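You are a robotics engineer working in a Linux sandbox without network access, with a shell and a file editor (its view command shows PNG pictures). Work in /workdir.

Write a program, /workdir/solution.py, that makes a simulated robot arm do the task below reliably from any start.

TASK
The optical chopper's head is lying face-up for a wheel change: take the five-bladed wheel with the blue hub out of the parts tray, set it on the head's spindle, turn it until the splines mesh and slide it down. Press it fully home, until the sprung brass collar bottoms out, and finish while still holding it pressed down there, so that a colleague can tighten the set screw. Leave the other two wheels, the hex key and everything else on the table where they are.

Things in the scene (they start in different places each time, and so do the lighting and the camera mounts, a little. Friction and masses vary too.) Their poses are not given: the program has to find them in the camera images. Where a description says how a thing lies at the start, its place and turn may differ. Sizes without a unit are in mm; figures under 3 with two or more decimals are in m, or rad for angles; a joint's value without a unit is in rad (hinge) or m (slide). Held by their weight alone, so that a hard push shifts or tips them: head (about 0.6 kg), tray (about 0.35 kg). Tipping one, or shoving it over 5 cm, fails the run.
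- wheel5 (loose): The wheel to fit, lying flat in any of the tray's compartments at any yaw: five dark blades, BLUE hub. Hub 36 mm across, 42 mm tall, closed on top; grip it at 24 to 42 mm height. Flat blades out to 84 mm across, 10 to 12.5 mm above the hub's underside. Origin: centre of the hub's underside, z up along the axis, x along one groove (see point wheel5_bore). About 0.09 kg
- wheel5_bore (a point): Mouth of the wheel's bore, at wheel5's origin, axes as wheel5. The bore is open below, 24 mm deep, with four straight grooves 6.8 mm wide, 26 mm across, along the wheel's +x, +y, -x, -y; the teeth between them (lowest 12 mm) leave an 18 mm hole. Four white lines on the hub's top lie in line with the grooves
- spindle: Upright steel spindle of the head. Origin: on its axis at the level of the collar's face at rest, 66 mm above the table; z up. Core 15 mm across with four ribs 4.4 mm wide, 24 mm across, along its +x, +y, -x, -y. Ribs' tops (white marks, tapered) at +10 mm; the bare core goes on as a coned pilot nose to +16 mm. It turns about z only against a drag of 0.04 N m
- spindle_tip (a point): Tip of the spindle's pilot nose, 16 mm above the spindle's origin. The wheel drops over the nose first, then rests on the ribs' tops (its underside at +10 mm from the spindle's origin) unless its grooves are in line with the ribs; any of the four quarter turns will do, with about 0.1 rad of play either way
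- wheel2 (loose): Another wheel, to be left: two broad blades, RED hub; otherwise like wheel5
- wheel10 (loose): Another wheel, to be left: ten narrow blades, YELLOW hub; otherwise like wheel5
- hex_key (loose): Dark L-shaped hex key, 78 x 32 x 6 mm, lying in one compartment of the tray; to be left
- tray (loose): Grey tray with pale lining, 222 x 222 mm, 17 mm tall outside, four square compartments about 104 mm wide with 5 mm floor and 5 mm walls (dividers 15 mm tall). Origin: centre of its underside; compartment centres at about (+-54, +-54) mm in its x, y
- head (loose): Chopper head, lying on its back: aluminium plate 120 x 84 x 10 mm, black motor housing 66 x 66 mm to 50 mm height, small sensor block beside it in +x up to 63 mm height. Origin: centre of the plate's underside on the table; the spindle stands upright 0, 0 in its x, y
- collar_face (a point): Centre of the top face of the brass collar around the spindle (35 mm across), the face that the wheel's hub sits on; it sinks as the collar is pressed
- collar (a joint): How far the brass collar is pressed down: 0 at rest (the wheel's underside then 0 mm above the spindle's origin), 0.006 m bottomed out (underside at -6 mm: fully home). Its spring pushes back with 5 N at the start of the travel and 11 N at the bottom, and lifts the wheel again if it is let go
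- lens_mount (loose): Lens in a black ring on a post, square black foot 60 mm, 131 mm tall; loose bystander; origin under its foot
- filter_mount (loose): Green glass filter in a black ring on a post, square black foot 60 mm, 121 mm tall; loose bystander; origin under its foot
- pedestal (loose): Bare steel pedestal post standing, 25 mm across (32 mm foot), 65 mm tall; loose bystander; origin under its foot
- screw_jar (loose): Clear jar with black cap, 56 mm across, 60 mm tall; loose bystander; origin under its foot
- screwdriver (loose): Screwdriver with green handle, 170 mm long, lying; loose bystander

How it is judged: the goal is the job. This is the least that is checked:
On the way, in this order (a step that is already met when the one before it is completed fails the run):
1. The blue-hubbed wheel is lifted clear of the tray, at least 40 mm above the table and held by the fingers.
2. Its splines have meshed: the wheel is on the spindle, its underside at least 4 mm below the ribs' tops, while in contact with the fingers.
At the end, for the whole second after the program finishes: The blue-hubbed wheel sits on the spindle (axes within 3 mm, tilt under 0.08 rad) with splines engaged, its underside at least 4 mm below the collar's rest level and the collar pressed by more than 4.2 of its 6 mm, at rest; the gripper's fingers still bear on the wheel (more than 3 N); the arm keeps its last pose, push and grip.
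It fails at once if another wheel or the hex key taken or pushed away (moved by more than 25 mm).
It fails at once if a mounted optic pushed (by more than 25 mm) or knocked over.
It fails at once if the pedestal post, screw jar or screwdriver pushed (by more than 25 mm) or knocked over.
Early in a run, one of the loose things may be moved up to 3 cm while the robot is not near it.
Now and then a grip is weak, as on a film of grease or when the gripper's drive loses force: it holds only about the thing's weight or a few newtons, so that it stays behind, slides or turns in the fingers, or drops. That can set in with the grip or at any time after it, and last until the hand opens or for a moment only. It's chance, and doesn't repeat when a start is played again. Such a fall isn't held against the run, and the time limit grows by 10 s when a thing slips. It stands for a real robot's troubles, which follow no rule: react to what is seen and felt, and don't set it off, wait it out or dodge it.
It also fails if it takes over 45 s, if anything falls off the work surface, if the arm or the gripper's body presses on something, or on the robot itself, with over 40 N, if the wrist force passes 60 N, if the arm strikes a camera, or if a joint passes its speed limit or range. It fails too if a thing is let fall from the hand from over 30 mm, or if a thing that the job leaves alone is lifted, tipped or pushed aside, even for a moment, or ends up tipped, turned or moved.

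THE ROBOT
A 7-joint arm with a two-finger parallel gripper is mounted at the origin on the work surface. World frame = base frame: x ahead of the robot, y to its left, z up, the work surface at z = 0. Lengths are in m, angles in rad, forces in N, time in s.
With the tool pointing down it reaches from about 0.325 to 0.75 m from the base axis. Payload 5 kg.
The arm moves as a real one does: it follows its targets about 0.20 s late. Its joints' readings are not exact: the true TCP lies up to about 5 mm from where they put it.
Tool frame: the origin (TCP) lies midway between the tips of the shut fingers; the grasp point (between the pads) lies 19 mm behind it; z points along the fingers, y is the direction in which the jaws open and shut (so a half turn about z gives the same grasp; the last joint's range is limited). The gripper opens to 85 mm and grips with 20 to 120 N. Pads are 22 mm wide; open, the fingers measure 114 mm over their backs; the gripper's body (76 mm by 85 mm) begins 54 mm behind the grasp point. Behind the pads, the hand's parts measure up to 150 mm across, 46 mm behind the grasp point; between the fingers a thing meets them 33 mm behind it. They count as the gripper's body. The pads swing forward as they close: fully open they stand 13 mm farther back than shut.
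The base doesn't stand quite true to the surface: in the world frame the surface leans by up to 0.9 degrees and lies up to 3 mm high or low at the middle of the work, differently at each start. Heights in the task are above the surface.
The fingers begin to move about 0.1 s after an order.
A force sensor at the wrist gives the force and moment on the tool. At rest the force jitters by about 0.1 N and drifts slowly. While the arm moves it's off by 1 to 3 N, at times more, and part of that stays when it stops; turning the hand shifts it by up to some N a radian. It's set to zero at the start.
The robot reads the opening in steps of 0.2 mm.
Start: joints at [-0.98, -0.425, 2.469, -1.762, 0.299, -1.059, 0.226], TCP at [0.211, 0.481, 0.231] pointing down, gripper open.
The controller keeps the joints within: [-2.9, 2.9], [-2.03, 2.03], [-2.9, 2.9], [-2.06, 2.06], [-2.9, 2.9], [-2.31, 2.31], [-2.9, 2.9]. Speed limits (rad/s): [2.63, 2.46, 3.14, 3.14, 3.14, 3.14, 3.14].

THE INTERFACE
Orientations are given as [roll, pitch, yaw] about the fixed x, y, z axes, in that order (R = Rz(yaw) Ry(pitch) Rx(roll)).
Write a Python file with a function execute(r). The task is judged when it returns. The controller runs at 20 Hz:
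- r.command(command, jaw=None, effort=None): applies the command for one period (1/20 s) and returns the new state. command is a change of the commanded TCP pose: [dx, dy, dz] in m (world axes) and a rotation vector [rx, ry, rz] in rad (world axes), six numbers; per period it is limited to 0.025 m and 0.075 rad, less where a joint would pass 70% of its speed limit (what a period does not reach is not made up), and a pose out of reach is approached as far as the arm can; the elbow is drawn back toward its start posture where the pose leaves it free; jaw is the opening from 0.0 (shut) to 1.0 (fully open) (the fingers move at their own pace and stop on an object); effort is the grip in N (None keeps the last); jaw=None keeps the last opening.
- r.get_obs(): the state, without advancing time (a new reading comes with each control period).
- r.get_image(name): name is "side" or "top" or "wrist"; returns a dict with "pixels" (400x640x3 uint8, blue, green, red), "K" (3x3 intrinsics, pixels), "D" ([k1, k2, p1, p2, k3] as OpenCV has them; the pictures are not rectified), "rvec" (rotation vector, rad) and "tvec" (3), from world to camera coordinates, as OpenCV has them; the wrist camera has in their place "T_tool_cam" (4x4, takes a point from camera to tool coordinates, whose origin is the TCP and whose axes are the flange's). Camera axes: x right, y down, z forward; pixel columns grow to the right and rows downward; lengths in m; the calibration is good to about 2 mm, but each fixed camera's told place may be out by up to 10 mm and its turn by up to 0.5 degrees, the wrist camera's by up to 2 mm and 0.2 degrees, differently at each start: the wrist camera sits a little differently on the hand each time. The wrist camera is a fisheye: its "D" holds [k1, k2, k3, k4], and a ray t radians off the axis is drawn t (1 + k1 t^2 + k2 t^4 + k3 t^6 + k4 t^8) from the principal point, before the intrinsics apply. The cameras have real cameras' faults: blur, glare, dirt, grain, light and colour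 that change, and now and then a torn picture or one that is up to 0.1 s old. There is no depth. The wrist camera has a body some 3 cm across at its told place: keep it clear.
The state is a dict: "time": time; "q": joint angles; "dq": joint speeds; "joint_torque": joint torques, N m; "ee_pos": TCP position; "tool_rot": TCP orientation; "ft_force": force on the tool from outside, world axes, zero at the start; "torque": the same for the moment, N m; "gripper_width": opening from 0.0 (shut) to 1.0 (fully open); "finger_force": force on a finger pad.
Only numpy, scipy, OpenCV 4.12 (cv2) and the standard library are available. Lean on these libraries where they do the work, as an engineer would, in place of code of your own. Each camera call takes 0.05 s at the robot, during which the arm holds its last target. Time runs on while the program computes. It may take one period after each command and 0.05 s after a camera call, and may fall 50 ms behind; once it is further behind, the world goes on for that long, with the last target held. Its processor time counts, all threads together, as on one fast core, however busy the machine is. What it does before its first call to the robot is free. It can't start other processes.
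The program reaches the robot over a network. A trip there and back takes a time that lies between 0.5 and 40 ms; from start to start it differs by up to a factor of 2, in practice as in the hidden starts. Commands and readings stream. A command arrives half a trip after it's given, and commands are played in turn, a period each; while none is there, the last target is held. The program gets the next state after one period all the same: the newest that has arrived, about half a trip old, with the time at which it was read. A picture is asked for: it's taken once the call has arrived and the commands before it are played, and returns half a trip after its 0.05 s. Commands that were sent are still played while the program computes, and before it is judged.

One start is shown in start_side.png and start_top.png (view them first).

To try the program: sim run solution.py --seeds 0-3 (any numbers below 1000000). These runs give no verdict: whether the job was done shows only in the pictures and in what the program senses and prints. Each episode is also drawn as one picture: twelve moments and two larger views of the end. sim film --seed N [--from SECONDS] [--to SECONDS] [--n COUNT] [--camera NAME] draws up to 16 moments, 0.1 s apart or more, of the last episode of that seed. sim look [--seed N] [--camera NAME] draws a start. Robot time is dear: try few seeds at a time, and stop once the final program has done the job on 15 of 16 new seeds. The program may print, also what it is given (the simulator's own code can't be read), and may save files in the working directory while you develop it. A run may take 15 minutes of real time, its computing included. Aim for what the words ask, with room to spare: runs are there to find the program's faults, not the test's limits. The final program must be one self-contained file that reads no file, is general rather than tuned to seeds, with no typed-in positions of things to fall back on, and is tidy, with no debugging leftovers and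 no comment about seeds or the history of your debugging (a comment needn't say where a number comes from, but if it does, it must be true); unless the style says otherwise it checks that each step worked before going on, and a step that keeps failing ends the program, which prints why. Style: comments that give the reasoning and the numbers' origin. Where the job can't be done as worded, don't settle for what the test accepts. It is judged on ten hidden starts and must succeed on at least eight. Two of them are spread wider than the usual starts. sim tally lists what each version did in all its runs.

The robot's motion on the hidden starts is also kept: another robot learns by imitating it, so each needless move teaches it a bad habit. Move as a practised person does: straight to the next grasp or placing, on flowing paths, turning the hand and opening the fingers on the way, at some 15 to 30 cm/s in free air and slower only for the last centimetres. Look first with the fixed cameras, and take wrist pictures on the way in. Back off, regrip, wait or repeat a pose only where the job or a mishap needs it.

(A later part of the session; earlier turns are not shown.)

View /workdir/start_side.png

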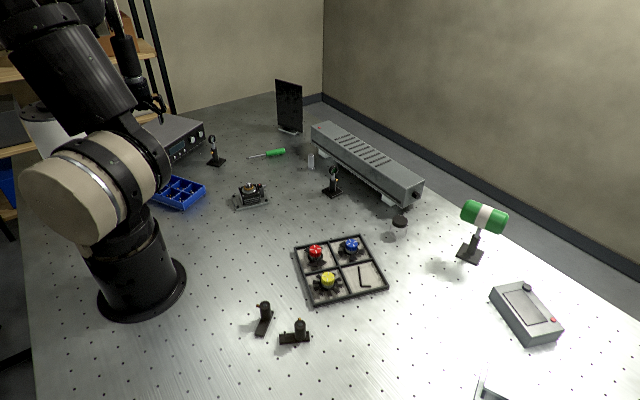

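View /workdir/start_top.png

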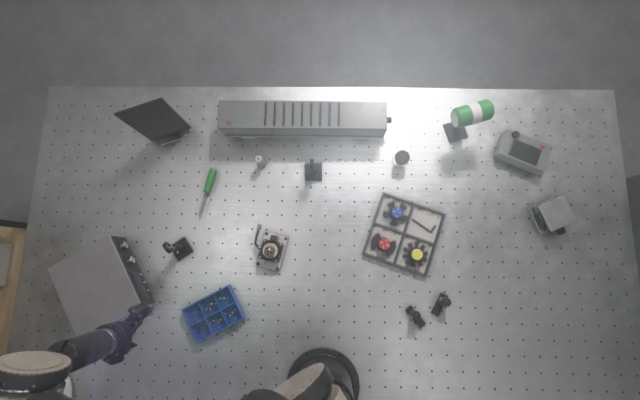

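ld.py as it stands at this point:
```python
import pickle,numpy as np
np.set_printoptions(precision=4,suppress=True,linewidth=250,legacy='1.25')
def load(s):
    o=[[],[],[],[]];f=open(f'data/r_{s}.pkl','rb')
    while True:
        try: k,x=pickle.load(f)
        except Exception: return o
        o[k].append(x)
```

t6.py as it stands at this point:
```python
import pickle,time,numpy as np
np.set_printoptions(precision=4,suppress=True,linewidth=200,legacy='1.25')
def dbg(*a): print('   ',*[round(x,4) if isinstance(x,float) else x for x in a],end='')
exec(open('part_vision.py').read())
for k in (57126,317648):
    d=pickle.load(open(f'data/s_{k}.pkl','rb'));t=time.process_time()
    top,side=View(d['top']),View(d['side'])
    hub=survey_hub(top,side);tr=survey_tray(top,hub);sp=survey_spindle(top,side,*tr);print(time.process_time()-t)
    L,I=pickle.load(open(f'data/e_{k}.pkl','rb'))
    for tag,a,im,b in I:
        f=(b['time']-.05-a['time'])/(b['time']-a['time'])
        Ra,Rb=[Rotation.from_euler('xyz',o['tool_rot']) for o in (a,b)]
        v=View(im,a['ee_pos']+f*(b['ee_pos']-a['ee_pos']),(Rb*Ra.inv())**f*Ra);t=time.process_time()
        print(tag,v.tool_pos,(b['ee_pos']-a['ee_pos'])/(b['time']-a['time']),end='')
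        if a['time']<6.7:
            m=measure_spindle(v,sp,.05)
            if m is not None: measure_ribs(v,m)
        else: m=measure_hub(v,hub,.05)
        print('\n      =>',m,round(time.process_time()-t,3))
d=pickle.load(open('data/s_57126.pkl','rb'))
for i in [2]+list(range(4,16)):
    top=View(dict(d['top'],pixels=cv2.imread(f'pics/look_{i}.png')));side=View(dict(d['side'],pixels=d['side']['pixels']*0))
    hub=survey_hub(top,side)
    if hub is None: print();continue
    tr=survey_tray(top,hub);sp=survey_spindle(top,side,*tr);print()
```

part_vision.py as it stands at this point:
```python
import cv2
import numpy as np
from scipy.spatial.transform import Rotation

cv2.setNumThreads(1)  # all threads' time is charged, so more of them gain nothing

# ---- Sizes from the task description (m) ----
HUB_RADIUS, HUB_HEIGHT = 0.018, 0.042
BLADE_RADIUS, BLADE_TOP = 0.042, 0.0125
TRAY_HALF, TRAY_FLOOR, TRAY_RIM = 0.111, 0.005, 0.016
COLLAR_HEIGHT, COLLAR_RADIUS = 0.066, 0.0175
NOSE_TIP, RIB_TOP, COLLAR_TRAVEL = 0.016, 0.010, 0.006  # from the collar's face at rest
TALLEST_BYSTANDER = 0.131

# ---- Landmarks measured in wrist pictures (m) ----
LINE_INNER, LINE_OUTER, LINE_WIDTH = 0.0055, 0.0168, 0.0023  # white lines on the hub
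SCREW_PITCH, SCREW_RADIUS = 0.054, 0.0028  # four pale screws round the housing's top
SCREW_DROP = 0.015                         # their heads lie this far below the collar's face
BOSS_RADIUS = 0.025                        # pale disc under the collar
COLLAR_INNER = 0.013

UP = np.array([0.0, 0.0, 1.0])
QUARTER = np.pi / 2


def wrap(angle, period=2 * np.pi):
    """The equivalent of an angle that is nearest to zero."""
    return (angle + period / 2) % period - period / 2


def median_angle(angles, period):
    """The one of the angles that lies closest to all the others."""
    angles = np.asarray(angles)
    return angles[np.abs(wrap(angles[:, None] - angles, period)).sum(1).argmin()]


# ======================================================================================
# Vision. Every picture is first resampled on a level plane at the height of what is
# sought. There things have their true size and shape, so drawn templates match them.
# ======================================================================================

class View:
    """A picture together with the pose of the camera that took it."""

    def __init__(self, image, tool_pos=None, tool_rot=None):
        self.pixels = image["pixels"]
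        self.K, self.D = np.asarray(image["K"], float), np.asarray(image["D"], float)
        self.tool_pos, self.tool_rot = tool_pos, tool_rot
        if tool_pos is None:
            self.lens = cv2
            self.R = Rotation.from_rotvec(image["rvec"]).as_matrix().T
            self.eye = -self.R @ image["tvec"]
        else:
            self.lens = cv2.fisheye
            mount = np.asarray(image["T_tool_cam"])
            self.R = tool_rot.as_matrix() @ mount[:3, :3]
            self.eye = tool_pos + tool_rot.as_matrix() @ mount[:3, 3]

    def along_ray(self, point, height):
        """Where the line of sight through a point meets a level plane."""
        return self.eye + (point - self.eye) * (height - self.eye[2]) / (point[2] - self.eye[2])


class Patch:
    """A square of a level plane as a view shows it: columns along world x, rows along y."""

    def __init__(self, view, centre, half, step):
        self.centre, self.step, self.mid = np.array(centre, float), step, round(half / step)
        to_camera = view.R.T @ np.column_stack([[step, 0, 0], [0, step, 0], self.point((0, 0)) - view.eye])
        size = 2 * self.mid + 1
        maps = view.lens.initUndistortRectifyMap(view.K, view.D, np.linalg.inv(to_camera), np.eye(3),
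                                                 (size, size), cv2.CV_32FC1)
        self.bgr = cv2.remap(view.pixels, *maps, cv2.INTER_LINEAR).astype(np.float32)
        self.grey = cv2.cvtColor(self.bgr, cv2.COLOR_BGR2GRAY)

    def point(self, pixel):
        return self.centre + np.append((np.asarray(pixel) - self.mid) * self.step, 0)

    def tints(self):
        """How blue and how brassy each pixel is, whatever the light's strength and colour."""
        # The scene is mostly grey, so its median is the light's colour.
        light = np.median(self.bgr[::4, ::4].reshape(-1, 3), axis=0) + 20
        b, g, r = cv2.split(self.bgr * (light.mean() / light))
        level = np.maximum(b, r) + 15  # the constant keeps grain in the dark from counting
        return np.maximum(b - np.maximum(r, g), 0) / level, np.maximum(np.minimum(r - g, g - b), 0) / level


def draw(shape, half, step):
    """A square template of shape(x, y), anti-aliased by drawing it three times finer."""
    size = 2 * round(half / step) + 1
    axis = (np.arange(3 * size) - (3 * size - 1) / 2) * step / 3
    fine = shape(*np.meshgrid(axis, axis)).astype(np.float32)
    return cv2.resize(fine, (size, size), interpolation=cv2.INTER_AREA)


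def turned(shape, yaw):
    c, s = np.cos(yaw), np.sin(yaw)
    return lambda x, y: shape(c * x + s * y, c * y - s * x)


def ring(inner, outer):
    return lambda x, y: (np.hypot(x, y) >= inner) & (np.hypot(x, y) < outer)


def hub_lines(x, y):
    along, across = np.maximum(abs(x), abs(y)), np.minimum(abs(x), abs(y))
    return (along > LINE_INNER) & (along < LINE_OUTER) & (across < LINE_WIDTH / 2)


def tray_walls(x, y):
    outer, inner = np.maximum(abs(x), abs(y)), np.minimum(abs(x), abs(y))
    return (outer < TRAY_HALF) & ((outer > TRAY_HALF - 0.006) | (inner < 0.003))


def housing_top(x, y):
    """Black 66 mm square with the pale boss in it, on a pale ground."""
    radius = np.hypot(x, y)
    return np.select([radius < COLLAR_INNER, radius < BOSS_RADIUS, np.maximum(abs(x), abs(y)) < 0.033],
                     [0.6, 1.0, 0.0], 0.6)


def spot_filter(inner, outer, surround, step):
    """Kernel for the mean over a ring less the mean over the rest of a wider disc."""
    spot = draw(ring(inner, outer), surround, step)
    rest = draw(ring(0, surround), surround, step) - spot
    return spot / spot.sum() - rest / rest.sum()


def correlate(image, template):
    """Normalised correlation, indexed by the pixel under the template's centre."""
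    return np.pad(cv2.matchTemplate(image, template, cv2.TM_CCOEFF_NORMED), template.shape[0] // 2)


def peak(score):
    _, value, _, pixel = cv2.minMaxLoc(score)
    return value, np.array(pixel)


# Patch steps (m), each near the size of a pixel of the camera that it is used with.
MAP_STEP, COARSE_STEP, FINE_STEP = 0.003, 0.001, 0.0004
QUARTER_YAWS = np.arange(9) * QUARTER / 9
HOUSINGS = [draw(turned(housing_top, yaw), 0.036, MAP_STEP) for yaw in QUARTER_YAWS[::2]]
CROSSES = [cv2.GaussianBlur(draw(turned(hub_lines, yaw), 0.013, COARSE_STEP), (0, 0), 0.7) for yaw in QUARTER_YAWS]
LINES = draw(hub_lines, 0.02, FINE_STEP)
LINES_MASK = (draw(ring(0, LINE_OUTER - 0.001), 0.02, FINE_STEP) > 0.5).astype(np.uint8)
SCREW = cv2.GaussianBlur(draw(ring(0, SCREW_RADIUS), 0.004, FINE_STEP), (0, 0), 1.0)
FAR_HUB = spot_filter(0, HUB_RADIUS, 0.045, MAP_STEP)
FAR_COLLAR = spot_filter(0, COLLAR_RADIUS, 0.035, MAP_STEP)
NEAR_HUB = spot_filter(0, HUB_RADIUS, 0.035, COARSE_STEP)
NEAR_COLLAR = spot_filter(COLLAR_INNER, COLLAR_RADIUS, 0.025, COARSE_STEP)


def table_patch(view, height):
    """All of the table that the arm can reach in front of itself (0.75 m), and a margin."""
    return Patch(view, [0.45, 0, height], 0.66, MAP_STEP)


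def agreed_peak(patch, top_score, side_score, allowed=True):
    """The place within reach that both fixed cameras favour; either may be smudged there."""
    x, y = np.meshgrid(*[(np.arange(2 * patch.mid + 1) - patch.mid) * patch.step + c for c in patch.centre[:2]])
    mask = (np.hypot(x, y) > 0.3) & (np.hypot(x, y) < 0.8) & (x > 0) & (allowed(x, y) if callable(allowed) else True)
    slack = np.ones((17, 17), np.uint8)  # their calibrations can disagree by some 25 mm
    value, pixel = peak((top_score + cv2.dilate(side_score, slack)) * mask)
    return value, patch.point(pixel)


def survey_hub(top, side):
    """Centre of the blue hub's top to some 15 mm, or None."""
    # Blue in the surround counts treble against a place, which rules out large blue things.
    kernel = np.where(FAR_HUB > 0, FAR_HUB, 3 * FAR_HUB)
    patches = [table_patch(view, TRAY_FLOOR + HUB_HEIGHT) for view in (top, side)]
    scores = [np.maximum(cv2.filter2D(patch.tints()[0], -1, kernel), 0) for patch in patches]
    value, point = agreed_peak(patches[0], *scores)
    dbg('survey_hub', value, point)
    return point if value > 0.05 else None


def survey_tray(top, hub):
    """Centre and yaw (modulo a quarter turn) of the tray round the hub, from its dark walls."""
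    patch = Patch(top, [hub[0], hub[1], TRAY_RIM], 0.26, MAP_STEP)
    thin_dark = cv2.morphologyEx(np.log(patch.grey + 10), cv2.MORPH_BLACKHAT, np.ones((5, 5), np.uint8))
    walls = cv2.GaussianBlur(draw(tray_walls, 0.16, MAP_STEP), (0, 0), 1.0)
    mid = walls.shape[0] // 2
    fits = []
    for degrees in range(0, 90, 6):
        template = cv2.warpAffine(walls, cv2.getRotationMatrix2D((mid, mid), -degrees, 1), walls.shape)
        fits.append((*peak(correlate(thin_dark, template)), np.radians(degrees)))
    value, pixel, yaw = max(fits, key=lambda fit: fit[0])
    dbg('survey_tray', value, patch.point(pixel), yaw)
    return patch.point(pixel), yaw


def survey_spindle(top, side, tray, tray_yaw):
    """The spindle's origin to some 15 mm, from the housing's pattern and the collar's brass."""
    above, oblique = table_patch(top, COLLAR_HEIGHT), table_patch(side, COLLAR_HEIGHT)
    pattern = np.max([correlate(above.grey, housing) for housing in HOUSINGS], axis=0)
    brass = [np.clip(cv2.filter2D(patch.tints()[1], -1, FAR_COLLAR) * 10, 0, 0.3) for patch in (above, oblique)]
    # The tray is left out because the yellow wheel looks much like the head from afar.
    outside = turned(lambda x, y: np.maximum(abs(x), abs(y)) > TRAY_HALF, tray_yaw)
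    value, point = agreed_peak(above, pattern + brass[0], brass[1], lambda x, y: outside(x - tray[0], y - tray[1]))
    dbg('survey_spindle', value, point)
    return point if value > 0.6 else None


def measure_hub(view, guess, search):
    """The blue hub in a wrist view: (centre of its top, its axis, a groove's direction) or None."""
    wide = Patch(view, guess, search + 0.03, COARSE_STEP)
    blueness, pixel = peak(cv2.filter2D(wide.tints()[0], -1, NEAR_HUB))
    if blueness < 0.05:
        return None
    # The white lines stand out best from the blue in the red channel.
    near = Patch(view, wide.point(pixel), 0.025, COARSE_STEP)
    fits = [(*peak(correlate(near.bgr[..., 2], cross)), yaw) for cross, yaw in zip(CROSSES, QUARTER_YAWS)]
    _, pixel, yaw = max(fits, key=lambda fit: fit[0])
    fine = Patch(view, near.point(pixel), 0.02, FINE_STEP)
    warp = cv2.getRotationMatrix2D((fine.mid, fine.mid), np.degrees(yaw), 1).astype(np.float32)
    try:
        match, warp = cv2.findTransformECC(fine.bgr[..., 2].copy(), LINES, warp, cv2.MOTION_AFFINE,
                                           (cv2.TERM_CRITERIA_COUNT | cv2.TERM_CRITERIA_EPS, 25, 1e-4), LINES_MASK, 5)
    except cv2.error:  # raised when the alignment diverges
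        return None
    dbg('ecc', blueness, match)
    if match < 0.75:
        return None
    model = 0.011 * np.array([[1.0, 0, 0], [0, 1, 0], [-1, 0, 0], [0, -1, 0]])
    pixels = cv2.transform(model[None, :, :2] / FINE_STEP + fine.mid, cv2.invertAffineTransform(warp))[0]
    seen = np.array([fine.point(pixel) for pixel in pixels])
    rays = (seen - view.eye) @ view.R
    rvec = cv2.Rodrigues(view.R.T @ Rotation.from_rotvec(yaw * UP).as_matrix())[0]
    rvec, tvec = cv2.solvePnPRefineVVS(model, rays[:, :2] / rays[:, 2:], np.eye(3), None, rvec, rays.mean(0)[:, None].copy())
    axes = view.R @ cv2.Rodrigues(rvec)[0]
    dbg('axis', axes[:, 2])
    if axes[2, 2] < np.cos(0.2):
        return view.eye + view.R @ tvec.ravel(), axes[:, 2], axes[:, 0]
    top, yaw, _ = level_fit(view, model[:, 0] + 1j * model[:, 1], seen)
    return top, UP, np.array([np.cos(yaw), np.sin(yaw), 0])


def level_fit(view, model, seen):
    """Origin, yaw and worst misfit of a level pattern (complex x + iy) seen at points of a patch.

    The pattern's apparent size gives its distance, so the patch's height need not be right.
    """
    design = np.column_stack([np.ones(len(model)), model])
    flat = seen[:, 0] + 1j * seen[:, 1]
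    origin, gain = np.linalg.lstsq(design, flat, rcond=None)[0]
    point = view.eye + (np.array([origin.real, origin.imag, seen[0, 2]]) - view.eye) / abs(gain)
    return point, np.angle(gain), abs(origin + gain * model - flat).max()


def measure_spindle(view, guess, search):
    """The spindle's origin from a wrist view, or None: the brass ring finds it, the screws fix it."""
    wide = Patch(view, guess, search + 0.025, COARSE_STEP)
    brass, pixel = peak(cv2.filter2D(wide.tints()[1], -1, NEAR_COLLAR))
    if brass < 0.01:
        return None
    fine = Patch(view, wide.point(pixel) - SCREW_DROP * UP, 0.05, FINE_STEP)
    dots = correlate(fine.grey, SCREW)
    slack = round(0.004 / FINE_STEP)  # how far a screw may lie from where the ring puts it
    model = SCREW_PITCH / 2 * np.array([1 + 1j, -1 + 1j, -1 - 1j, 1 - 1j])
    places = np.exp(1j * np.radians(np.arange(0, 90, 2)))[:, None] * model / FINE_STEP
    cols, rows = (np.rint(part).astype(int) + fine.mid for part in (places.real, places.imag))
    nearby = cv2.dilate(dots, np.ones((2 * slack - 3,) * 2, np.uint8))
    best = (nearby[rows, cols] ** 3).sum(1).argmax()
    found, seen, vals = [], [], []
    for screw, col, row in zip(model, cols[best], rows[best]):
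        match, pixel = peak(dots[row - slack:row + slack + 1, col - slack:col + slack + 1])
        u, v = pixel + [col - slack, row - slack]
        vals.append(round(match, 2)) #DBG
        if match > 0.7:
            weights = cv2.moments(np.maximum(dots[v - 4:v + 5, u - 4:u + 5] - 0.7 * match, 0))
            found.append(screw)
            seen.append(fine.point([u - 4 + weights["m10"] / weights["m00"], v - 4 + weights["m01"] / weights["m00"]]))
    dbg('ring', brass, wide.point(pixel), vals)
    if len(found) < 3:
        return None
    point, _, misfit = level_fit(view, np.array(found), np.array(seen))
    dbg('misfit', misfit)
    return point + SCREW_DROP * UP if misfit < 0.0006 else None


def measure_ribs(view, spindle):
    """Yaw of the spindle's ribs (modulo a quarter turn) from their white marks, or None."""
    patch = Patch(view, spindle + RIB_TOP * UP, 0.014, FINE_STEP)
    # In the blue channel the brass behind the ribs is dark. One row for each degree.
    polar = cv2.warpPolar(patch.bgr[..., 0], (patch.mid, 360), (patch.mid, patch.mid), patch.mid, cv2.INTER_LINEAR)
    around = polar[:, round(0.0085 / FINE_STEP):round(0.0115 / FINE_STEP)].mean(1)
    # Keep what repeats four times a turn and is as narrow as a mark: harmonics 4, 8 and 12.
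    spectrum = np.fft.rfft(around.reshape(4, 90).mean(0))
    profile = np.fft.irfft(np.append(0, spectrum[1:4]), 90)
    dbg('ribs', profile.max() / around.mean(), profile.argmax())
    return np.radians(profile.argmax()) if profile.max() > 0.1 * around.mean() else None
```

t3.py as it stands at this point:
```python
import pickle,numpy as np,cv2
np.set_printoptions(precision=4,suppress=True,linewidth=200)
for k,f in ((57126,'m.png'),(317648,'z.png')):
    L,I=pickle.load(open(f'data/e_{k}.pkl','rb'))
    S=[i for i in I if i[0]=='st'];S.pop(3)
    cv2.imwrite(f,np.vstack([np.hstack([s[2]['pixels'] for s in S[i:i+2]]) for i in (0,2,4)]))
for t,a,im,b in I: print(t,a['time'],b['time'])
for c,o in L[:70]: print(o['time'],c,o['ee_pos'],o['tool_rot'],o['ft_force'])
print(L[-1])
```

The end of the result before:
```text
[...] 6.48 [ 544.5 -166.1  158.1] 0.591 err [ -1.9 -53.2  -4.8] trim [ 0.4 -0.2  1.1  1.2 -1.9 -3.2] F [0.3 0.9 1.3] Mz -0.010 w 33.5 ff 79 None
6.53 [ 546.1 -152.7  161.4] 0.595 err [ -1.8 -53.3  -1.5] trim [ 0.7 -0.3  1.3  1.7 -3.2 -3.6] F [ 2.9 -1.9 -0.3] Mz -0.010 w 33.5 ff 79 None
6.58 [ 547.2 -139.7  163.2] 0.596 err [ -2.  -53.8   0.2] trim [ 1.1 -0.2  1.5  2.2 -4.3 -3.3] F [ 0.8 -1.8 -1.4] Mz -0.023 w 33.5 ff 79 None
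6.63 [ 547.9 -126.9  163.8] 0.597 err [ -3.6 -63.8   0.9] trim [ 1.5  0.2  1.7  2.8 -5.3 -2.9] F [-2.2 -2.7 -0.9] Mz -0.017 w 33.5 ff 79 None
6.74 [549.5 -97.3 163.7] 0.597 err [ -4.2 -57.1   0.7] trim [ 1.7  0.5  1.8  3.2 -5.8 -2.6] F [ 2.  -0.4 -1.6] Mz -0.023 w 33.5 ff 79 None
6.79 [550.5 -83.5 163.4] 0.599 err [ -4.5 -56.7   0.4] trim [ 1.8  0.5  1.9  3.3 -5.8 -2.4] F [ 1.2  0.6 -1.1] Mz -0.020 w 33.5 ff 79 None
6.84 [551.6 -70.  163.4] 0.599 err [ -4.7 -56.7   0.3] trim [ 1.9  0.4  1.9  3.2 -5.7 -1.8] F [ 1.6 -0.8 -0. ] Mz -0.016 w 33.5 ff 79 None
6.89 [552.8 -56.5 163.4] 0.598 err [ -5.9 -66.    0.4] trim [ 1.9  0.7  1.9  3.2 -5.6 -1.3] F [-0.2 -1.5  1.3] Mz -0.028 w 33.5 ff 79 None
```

```bash
cd /workdir; cat > t7.py <<'E'
from ld import *
import cv2
L,S,I,T=load(2)
def at(t): return min(I,key=lambda i:abs(i[3]['time']-t))[2]['pixels']
r1=np.hstack([cv2.resize(at(t)[240:400,200:400],(640,512),interpolation=cv2.INTER_CUBIC) for t in (4.95,5.52,15.7)])
cv2.imwrite('m.png',np.vstack([r1,np.hstack([at(t) for t in (7.49,7.75,8.02)]),np.hstack([at(t) for t in (8.28,8.55,9.38)])]))
print([round(i[3]['time']-i[1]['time'],3) for i in I])
E
python3 t7.py
```

View /workdir/m.png

```text
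[0.058, 0.067, 0.067, 0.067, 0.067, 0.067, 0.067, 0.067, 0.067, 0.067, 0.067, 0.067, 0.067, 0.067, 0.058, 0.067, 0.067, 0.067, 0.058, 0.067, 0.067, 0.067, 0.058, 0.067, 0.067]
```

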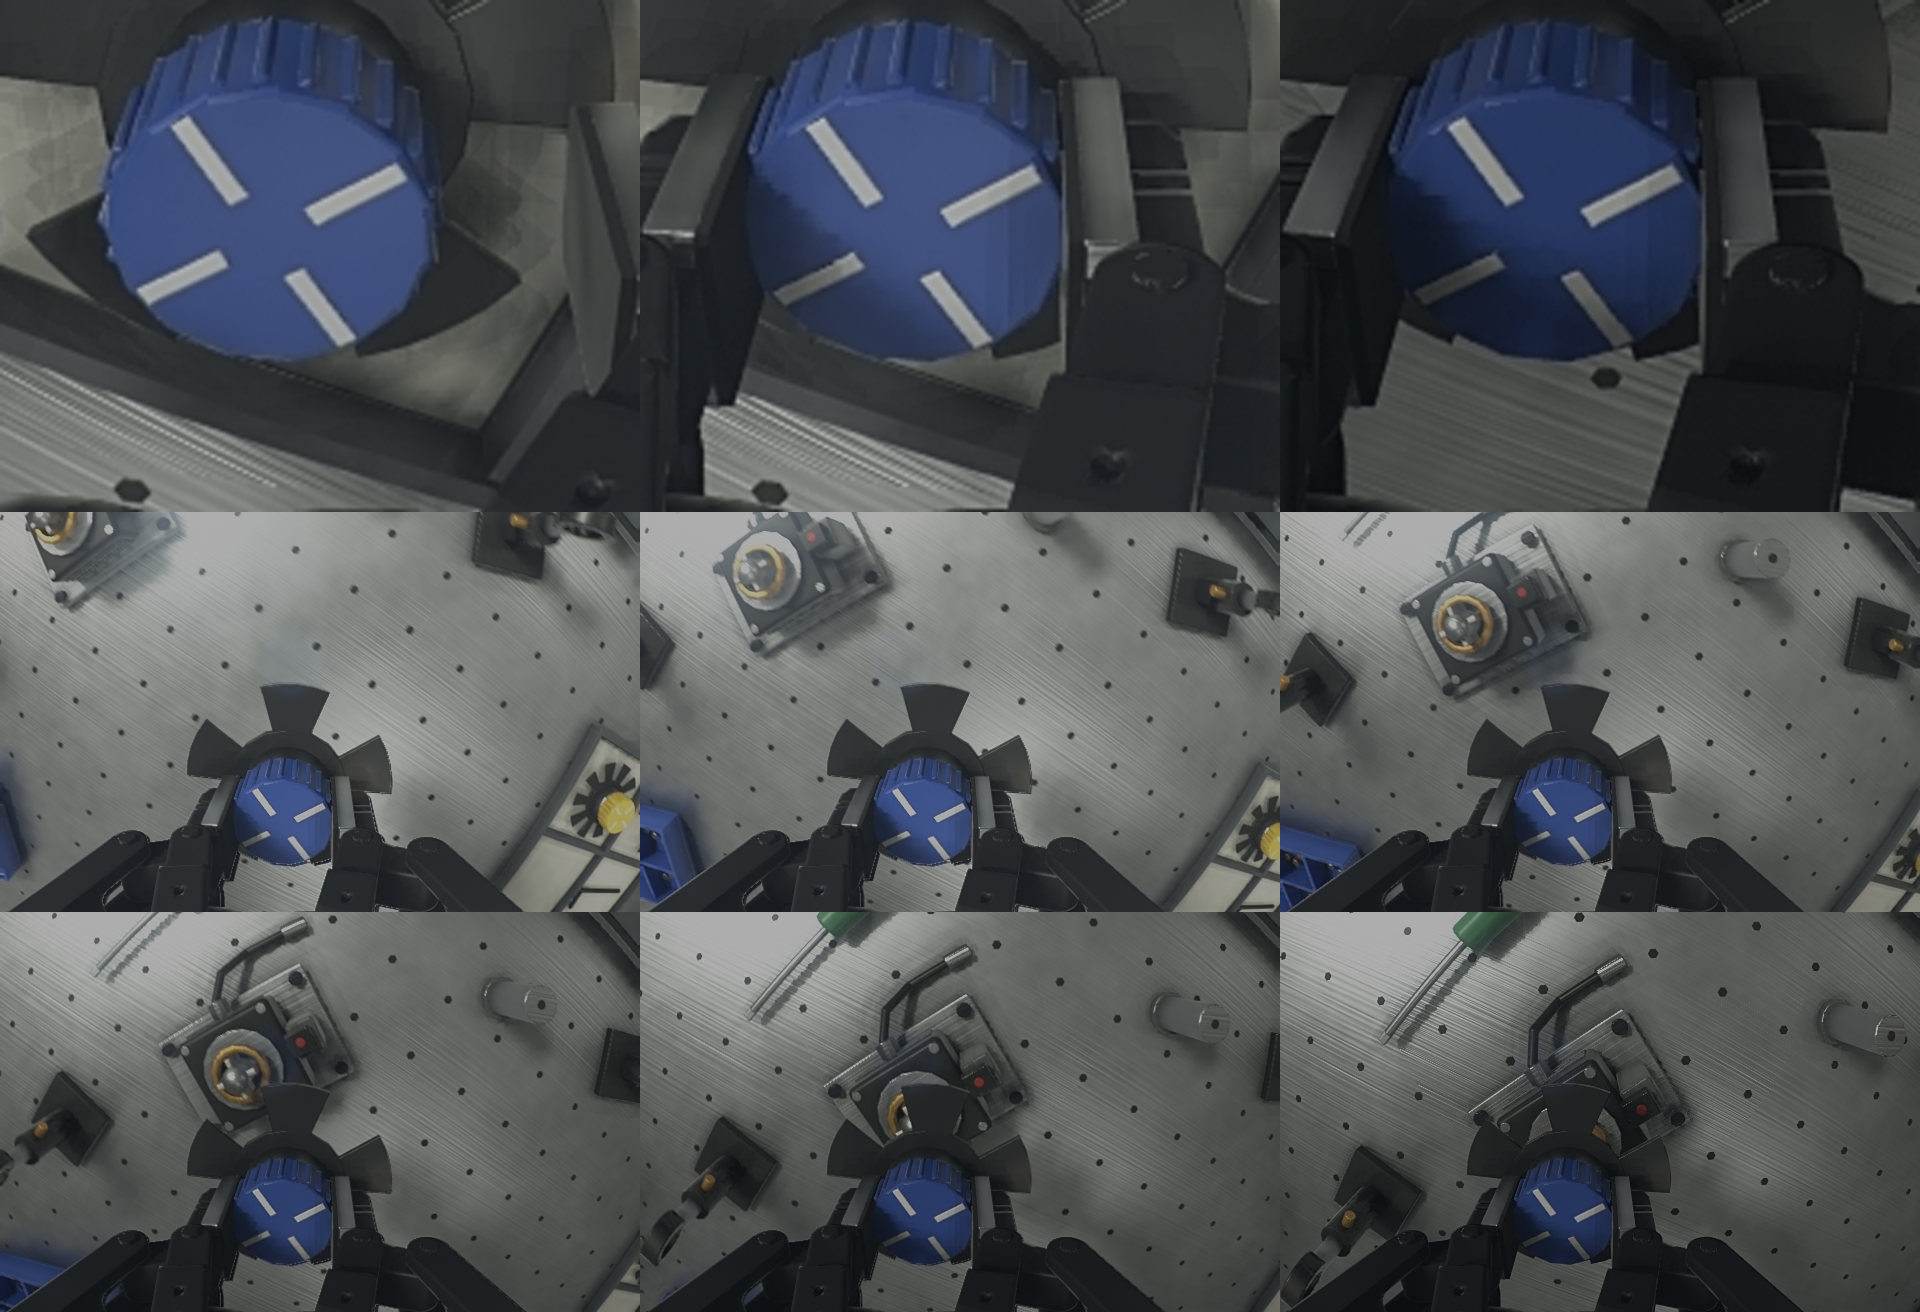

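```bash
cd /workdir; python3 - <<'E'
s=open('part_vision.py').read()
s=s.replace('''def __init__(self, image, tool_pos=None, tool_rot=None):''','''def __init__(self, image, tool_pos=None, tool_rot=None, velocity=None, spin=None):''')
s=s.replace("self.tool_pos, self.tool_rot = tool_pos, tool_rot","self.tool_pos, self.tool_rot, self.velocity, self.spin = tool_pos, tool_rot, velocity, spin")
s=s.replace('''    def along_ray(''','''    def unskewed(self, points):
        """Seen points, corrected for the hand's motion while the rows were read out in turn."""
        rays = (points - self.eye) @ self.R
        delay = READOUT * self.K[1, 1] * np.arctan2(rays[:, 1:2], rays[:, 2:]) / self.pixels.shape[0]
        return points + delay * (self.velocity + np.cross(self.spin, points - self.tool_pos))

    def along_ray(''')
s=s.replace("COLLAR_INNER = 0.013\n","COLLAR_INNER = 0.013\nREADOUT = 0.03\n")
s=s.replace("    flat = seen[:, 0] + 1j * seen[:, 1]\n","    seen = view.unskewed(seen)\n    height = seen[:, 2].mean()\n    flat = np.array([complex(*view.along_ray(point, height)[:2]) for point in seen])\n").replace("origin.imag, seen[0, 2]","origin.imag, height")
s=s.replace("cv2.findTransformECC(fine.bgr[..., 2].copy(),","cv2.findTransformECC(even_lines(fine.bgr[..., 2]),")
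s=s.replace('''def measure_hub(''','''def even_lines(channel):
    """Thin bright lines scaled to one, so that the fingers' shadows don't shorten them."""
    window = cv2.getStructuringElement(cv2.MORPH_ELLIPSE, (13, 13))  # twice a line's width
    lines = cv2.morphologyEx(cv2.GaussianBlur(channel, (0, 0), 0.8), cv2.MORPH_TOPHAT, window)
    return lines / np.maximum(cv2.blur(cv2.dilate(lines, window), (5, 5)), 0.3 * lines.max() + 1)


def measure_hub(''')
open('part_vision.py','w').write(s)
E
cat >> ld.py <<'E'
from scipy.spatial.transform import Rotation
def mkview(View,a,im,b,back=.05):
    dt=b['time']-a['time'];f=1-back/dt
    Ra,Rb=[Rotation.from_euler('xyz',o['tool_rot']) for o in (a,b)];d=Rb*Ra.inv()
    return View(im,a['ee_pos']+f*(b['ee_pos']-a['ee_pos']),d**f*Ra,(b['ee_pos']-a['ee_pos'])/dt,d.as_rotvec()/dt)
E
cat > t8.py <<'E'
from ld import *
D={}
def dbg(k,*a): D[k]=a
exec(open('part_vision.py').read())
E0,E1=[pickle.load(open(f'data/e_{k}.pkl','rb'))[1] for k in (57126,317648)];E2=load(2)[2][2:]
for rad in (.0158,.0176,.0185):
  LINES_MASK = (draw(ring(0, rad), 0.02, FINE_STEP) > 0.5).astype(np.uint8);print(rad)
  for E,h in ((E0[-3:],[.44,-.364,.047]),(E1[-3:],[.562,-.137,.047]),(E2[2:7],[.535,-.227,.045]),(E2[6::3]+E2[-1:],None)):
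    for _,a,im,b in E:
        v=mkview(View,a,im,b);m=measure_hub(v,h or v.tool_pos+.024*UP,.02)
        print('  ',(m[0] if h else v.tool_rot.inv().apply(m[0]-v.tool_pos))*1e3,D['axis'][0],round(D['ecc'][1],3))
    print()
for READOUT in (0,.015,.03,.045):
  print(READOUT)
  for E,h in ((E0[3:5],[.56,.317,.066]),(E0[5:11],[.562,.3,.066]),(E1[4:10],[.418,.205,.066]),(E2[17:20],[.586,.294,.066])):
    for _,a,im,b in E:
        D.clear();v=mkview(View,a,im,b);m=measure_spindle(v,h,.02);print('  ',v.velocity,m if m is None else (m*1e3).round(1),np.array(D.get('misfit',[0]))*1e3)
E
python3 t8.py
```

```text
0.0158
   [ 439.9233 -362.9762   50.0345] [0.0191 0.0306 0.9994] 0.994
   [ 440.6784 -363.6751   50.2942] [0.0093 0.0063 0.9999] 0.988
   [ 439.9839 -364.2854   48.2877] [0.0155 0.0121 0.9998] 0.992

   [ 563.0724 -135.9023   49.5153] [0.0163 0.0023 0.9999] 0.994
   [ 562.5916 -136.7561   47.7519] [-0.0132 -0.0133  0.9998] 0.996
   [ 562.4637 -137.154    47.6936] [ 0.0002 -0.008   1.    ] 0.997

   [ 536.8663 -224.8522   49.1559] [-0.0015 -0.0687  0.9976] 0.987
   [ 536.3286 -226.0468   46.4253] [ 0.0229 -0.0341  0.9992] 0.991
   [ 535.9248 -226.6114   45.1536] [ 0.0171 -0.0139  0.9998] 0.993
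   [ 535.6612 -226.8262   44.4141] [ 0.0125 -0.012   0.9998] 0.994
   [ 535.4106 -227.1033   43.8424] [ 0.003  -0.02    0.9998] 0.996

   [ -0.6777   0.3236 -22.5448] [ 0.0023 -0.0183  0.9998] 0.996
   [ -1.1227  -0.1501 -23.4069] [ 0.0226 -0.0478  0.9986] 0.994
   [ -1.8297  -2.3931 -18.8047] [ 0.0109 -0.0494  0.9987] 0.993
   [ -1.3653  -2.1736 -19.4313] [ 0.018  -0.0585  0.9981] 0.988
   [ -2.1593  -1.5606 -18.7552] [ 0.013  -0.0406  0.9991] 0.988
   [ -2.2272  -0.2941 -20.3718] [ 0.0085 -0.0398  0.9992] 0.993
   [ -2.1244  -0.3008 -20.6539] [ 0.0128 -0.0378  0.9992] 0.993

0.0176
   [ 438.0961 -363.4244   44.3516] [ 0.0035 -0.0233  0.9997] 0.987
   [ 438.7653 -364.1272   46.0869] [-0.0016 -0.0321  0.9995] 0.979
   [ 438.587  -364.6241   45.7901] [ 0.0048 -0.0218  0.9998] 0.98

   [ 561.5986 -136.4267   43.9717] [-0.0084 -0.0062  0.9999] 0.984
   [ 561.3093 -137.2032   44.3601] [-0.0161 -0.0145  0.9998] 0.988
   [ 561.518  -137.4877   45.6623] [ 0.0071 -0.0069  1.    ] 0.99

   [ 534.5716 -226.8809   41.6676] [ 0.0004 -0.0426  0.9991] 0.985
   [ 534.7833 -226.9511   42.2898] [ 0.0217 -0.0073  0.9997] 0.99
   [ 534.6536 -227.3078   42.4182] [0.0147 0.004  0.9999] 0.993
   [ 534.6544 -227.3339   42.5497] [0.0094 0.0037 0.9999] 0.99
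   [ 534.5212 -227.5196   42.3981] [ 0.     -0.0077  1.    ] 0.994

   [ -1.7125   0.1618 -21.0015] [-0.0006 -0.0057  1.    ] 0.994
   [ -1.4253  -0.195  -22.9632] [ 0.0163 -0.0156  0.9997] 0.993
   [ -2.0257  -2.4295 -18.5068] [ 0.0035 -0.017   0.9998] 0.992
   [ -1.812   -2.2541 -18.7515] [ 0.011  -0.0189  0.9998] 0.985
   [ -2.1599  -1.5607 -18.755 ] [ 0.0089 -0.0158  0.9998] 0.987
   [ -2.2818  -0.2975 -20.2871] [ 0.006  -0.0068  1.    ] 0.99
   [ -2.2515  -0.3124 -20.4585] [ 0.0093 -0.0038  1.    ] 0.99

0.0185
   [ 438.0663 -363.4288   44.2507] [ 0.0021 -0.0296  0.9996] 0.976
   [ 438.7776 -364.1138   46.0977] [-0.0034 -0.0366  0.9993] 0.958
   [ 439.2377 -364.4567   46.9441] [ 0.0058 -0.0186  0.9998] 0.949

   [ 561.957  -136.2907   45.2966] [-0.0235 -0.0112  0.9997] 0.971
   [ 561.7861 -137.0305   45.5997] [-0.0078 -0.0125  0.9999] 0.967
   [ 562.3179 -137.2024   47.4012] [0.0335 0.001  0.9994] 0.949

   [ 534.7635 -226.7057   42.306 ] [ 0.0008 -0.0272  0.9996] 0.982
   [ 534.9128 -226.8717   42.6406] [0.019  0.0081 0.9998] 0.984
   [ 534.9628 -227.136    43.0839] [0.0127 0.0149 0.9998] 0.99
   [ 534.8148 -227.252    42.8491] [0.0083 0.0093 0.9999] 0.956
   [ 534.9098 -227.337    43.0337] [-0.0026  0.003   1.    ] 0.988

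   [ -1.3174   0.224  -21.5956] [-0.0026  0.0028  1.    ] 0.987
   [ -0.6691  -0.0787 -24.0832] [ 0.0136 -0.0016  0.9999] 0.985
   [ -1.0201  -2.2408 -20.0508] [-0.0013  0.0036  1.    ] 0.978
   [ -0.5097  -2.0105 -20.7544] [0.0045 0.0115 0.9999] 0.965
   [ -1.1302  -1.3758 -20.3315] [0.0051 0.0038 1.    ] 0.971
   [ -1.2369  -0.1253 -21.8641] [0.0039 0.0138 0.9999] 0.969
   [ -0.6392  -0.0457 -22.9061] [0.0069 0.0297 0.9995] 0.938

0
   [ 0.1929 -0.1072 -0.017 ] [563.1 317.5  74.4] [0.4539]
   [ 0.0006 -0.0013 -0.001 ] [562.5 318.1  73.4] [0.1947]
   [-0.0004 -0.0016 -0.0016] [565.3 300.4  72.6] [0.1079]
   [0.0005 0.0098 0.0081] [565.9 300.4  73.4] [0.1914]
   [0.0037 0.0075 0.1442] [565.4 300.8  72.7] [0.2608]
   [-0.0319 -0.1301 -0.0213] [565.  300.4  72.5] [0.3772]
   [-0.0596 -0.3238 -0.0113] None [1.0323]
   [-0.0788 -0.4385 -0.0158] None [1.5375]
   [ 0.0002 -0.     -0.    ] [418.4 204.9  68.9] [0.0862]
   [-0.0153  0.0565  0.0332] [419.4 206.9  69.1] [0.4217]
   [ 0.0002  0.0037 -0.0019] [420.1 206.2  69.2] [0.231]
   [0.0001 0.0049 0.1327] [419.8 206.6  70. ] [0.1163]
   [ 0.0348 -0.0648  0.0024] [420.3 206.2  69.4] [0.2522]
   [ 0.0766 -0.1614 -0.0097] [420.6 205.7  70.3] [0.5115]
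   [ 0.0219  0.1862 -0.0063] [586.7 294.7  71.5] [0.4273]
   [ 0.0291  0.1631 -0.0221] [587.4 294.5  72.5] [0.4719]
   [ 0.0093  0.0681 -0.0625] [586.2 294.4  70.2] [0.2825]
0.015
   [ 0.1929 -0.1072 -0.017 ] [562.6 317.6  73.5] [0.2611]
   [ 0.0006 -0.0013 -0.001 ] [562.5 318.1  73.4] [0.1939]
   [-0.0004 -0.0016 -0.0016] [565.3 300.4  72.6] [0.1073]
   [0.0005 0.0098 0.0081] [565.9 300.5  73.4] [0.2014]
   [0.0037 0.0075 0.1442] [565.5 300.8  73. ] [0.204]
   [-0.0319 -0.1301 -0.0213] [565.2 300.5  73. ] [0.2406]
   [-0.0596 -0.3238 -0.0113] None [0.6891]
   [-0.0788 -0.4385 -0.0158] None [1.0734]
   [ 0.0002 -0.     -0.    ] [418.4 204.9  68.9] [0.086]
   [-0.0153  0.0565  0.0332] [419.5 206.6  69. ] [0.3259]
   [ 0.0002  0.0037 -0.0019] [420.1 206.2  69.1] [0.2283]
   [0.0001 0.0049 0.1327] [419.9 206.6  70. ] [0.1056]
   [ 0.0348 -0.0648  0.0024] [420.2 206.3  69.3] [0.174]
   [ 0.0766 -0.1614 -0.0097] [420.5 205.9  70.1] [0.3271]
   [ 0.0219  0.1862 -0.0063] [586.4 294.2  70.6] [0.2026]
   [ 0.0291  0.1631 -0.0221] [586.9 294.3  71.4] [0.2664]
   [ 0.0093  0.0681 -0.0625] [586.1 294.3  69.9] [0.1992]
0.03
   [ 0.1929 -0.1072 -0.017 ] [562.  317.8  72.7] [0.1732]
   [ 0.0006 -0.0013 -0.001 ] [562.5 318.1  73.4] [0.193]
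   [-0.0004 -0.0016 -0.0016] [565.3 300.4  72.6] [0.1067]
   [0.0005 0.0098 0.0081] [565.9 300.5  73.4] [0.212]
   [0.0037 0.0075 0.1442] [565.6 300.8  73.3] [0.1535]
   [-0.0319 -0.1301 -0.0213] [565.3 300.6  73.5] [0.1063]
   [-0.0596 -0.3238 -0.0113] [564.8 300.5  71.1] [0.351]
   [-0.0788 -0.4385 -0.0158] None [0.6511]
   [ 0.0002 -0.     -0.    ] [418.4 204.9  68.9] [0.0859]
   [-0.0153  0.0565  0.0332] [419.6 206.3  68.9] [0.2458]
   [ 0.0002  0.0037 -0.0019] [420.1 206.2  69.1] [0.2256]
   [0.0001 0.0049 0.1327] [419.9 206.6  70. ] [0.1032]
   [ 0.0348 -0.0648  0.0024] [420.1 206.4  69.2] [0.1104]
   [ 0.0766 -0.1614 -0.0097] [420.3 206.2  69.9] [0.1852]
   [ 0.0219  0.1862 -0.0063] [586.1 293.8  69.6] [0.1127]
   [ 0.0291  0.1631 -0.0221] [586.4 294.2  70.3] [0.0608]
   [ 0.0093  0.0681 -0.0625] [586.  294.2  69.6] [0.1168]
0.045
   [ 0.1929 -0.1072 -0.017 ] [561.5 318.   71.8] [0.3246]
   [ 0.0006 -0.0013 -0.001 ] [562.5 318.1  73.4] [0.1922]
   [-0.0004 -0.0016 -0.0016] [565.3 300.4  72.6] [0.1061]
   [0.0005 0.0098 0.0081] [565.9 300.5  73.4] [0.2231]
   [0.0037 0.0075 0.1442] [565.6 300.8  73.6] [0.1373]
   [-0.0319 -0.1301 -0.0213] [565.5 300.7  73.9] [0.1192]
   [-0.0596 -0.3238 -0.0113] [565.4 300.9  73.3] [0.1028]
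   [-0.0788 -0.4385 -0.0158] [565.8 300.7  76. ] [0.4239]
   [ 0.0002 -0.     -0.    ] [418.4 204.9  68.9] [0.0857]
   [-0.0153  0.0565  0.0332] [419.7 206.   68.8] [0.191]
   [ 0.0002  0.0037 -0.0019] [420.1 206.2  69.1] [0.2231]
   [0.0001 0.0049 0.1327] [419.9 206.6  70. ] [0.1158]
   [ 0.0348 -0.0648  0.0024] [420.  206.5  69.1] [0.0991]
   [ 0.0766 -0.1614 -0.0097] [420.2 206.4  69.7] [0.2678]
   [ 0.0219  0.1862 -0.0063] [585.7 293.3  68.7] [0.3353]
   [ 0.0291  0.1631 -0.0221] [585.9 294.   69.2] [0.1448]
   [ 0.0093  0.0681 -0.0625] [585.9 294.2  69.3] [0.0415]
```

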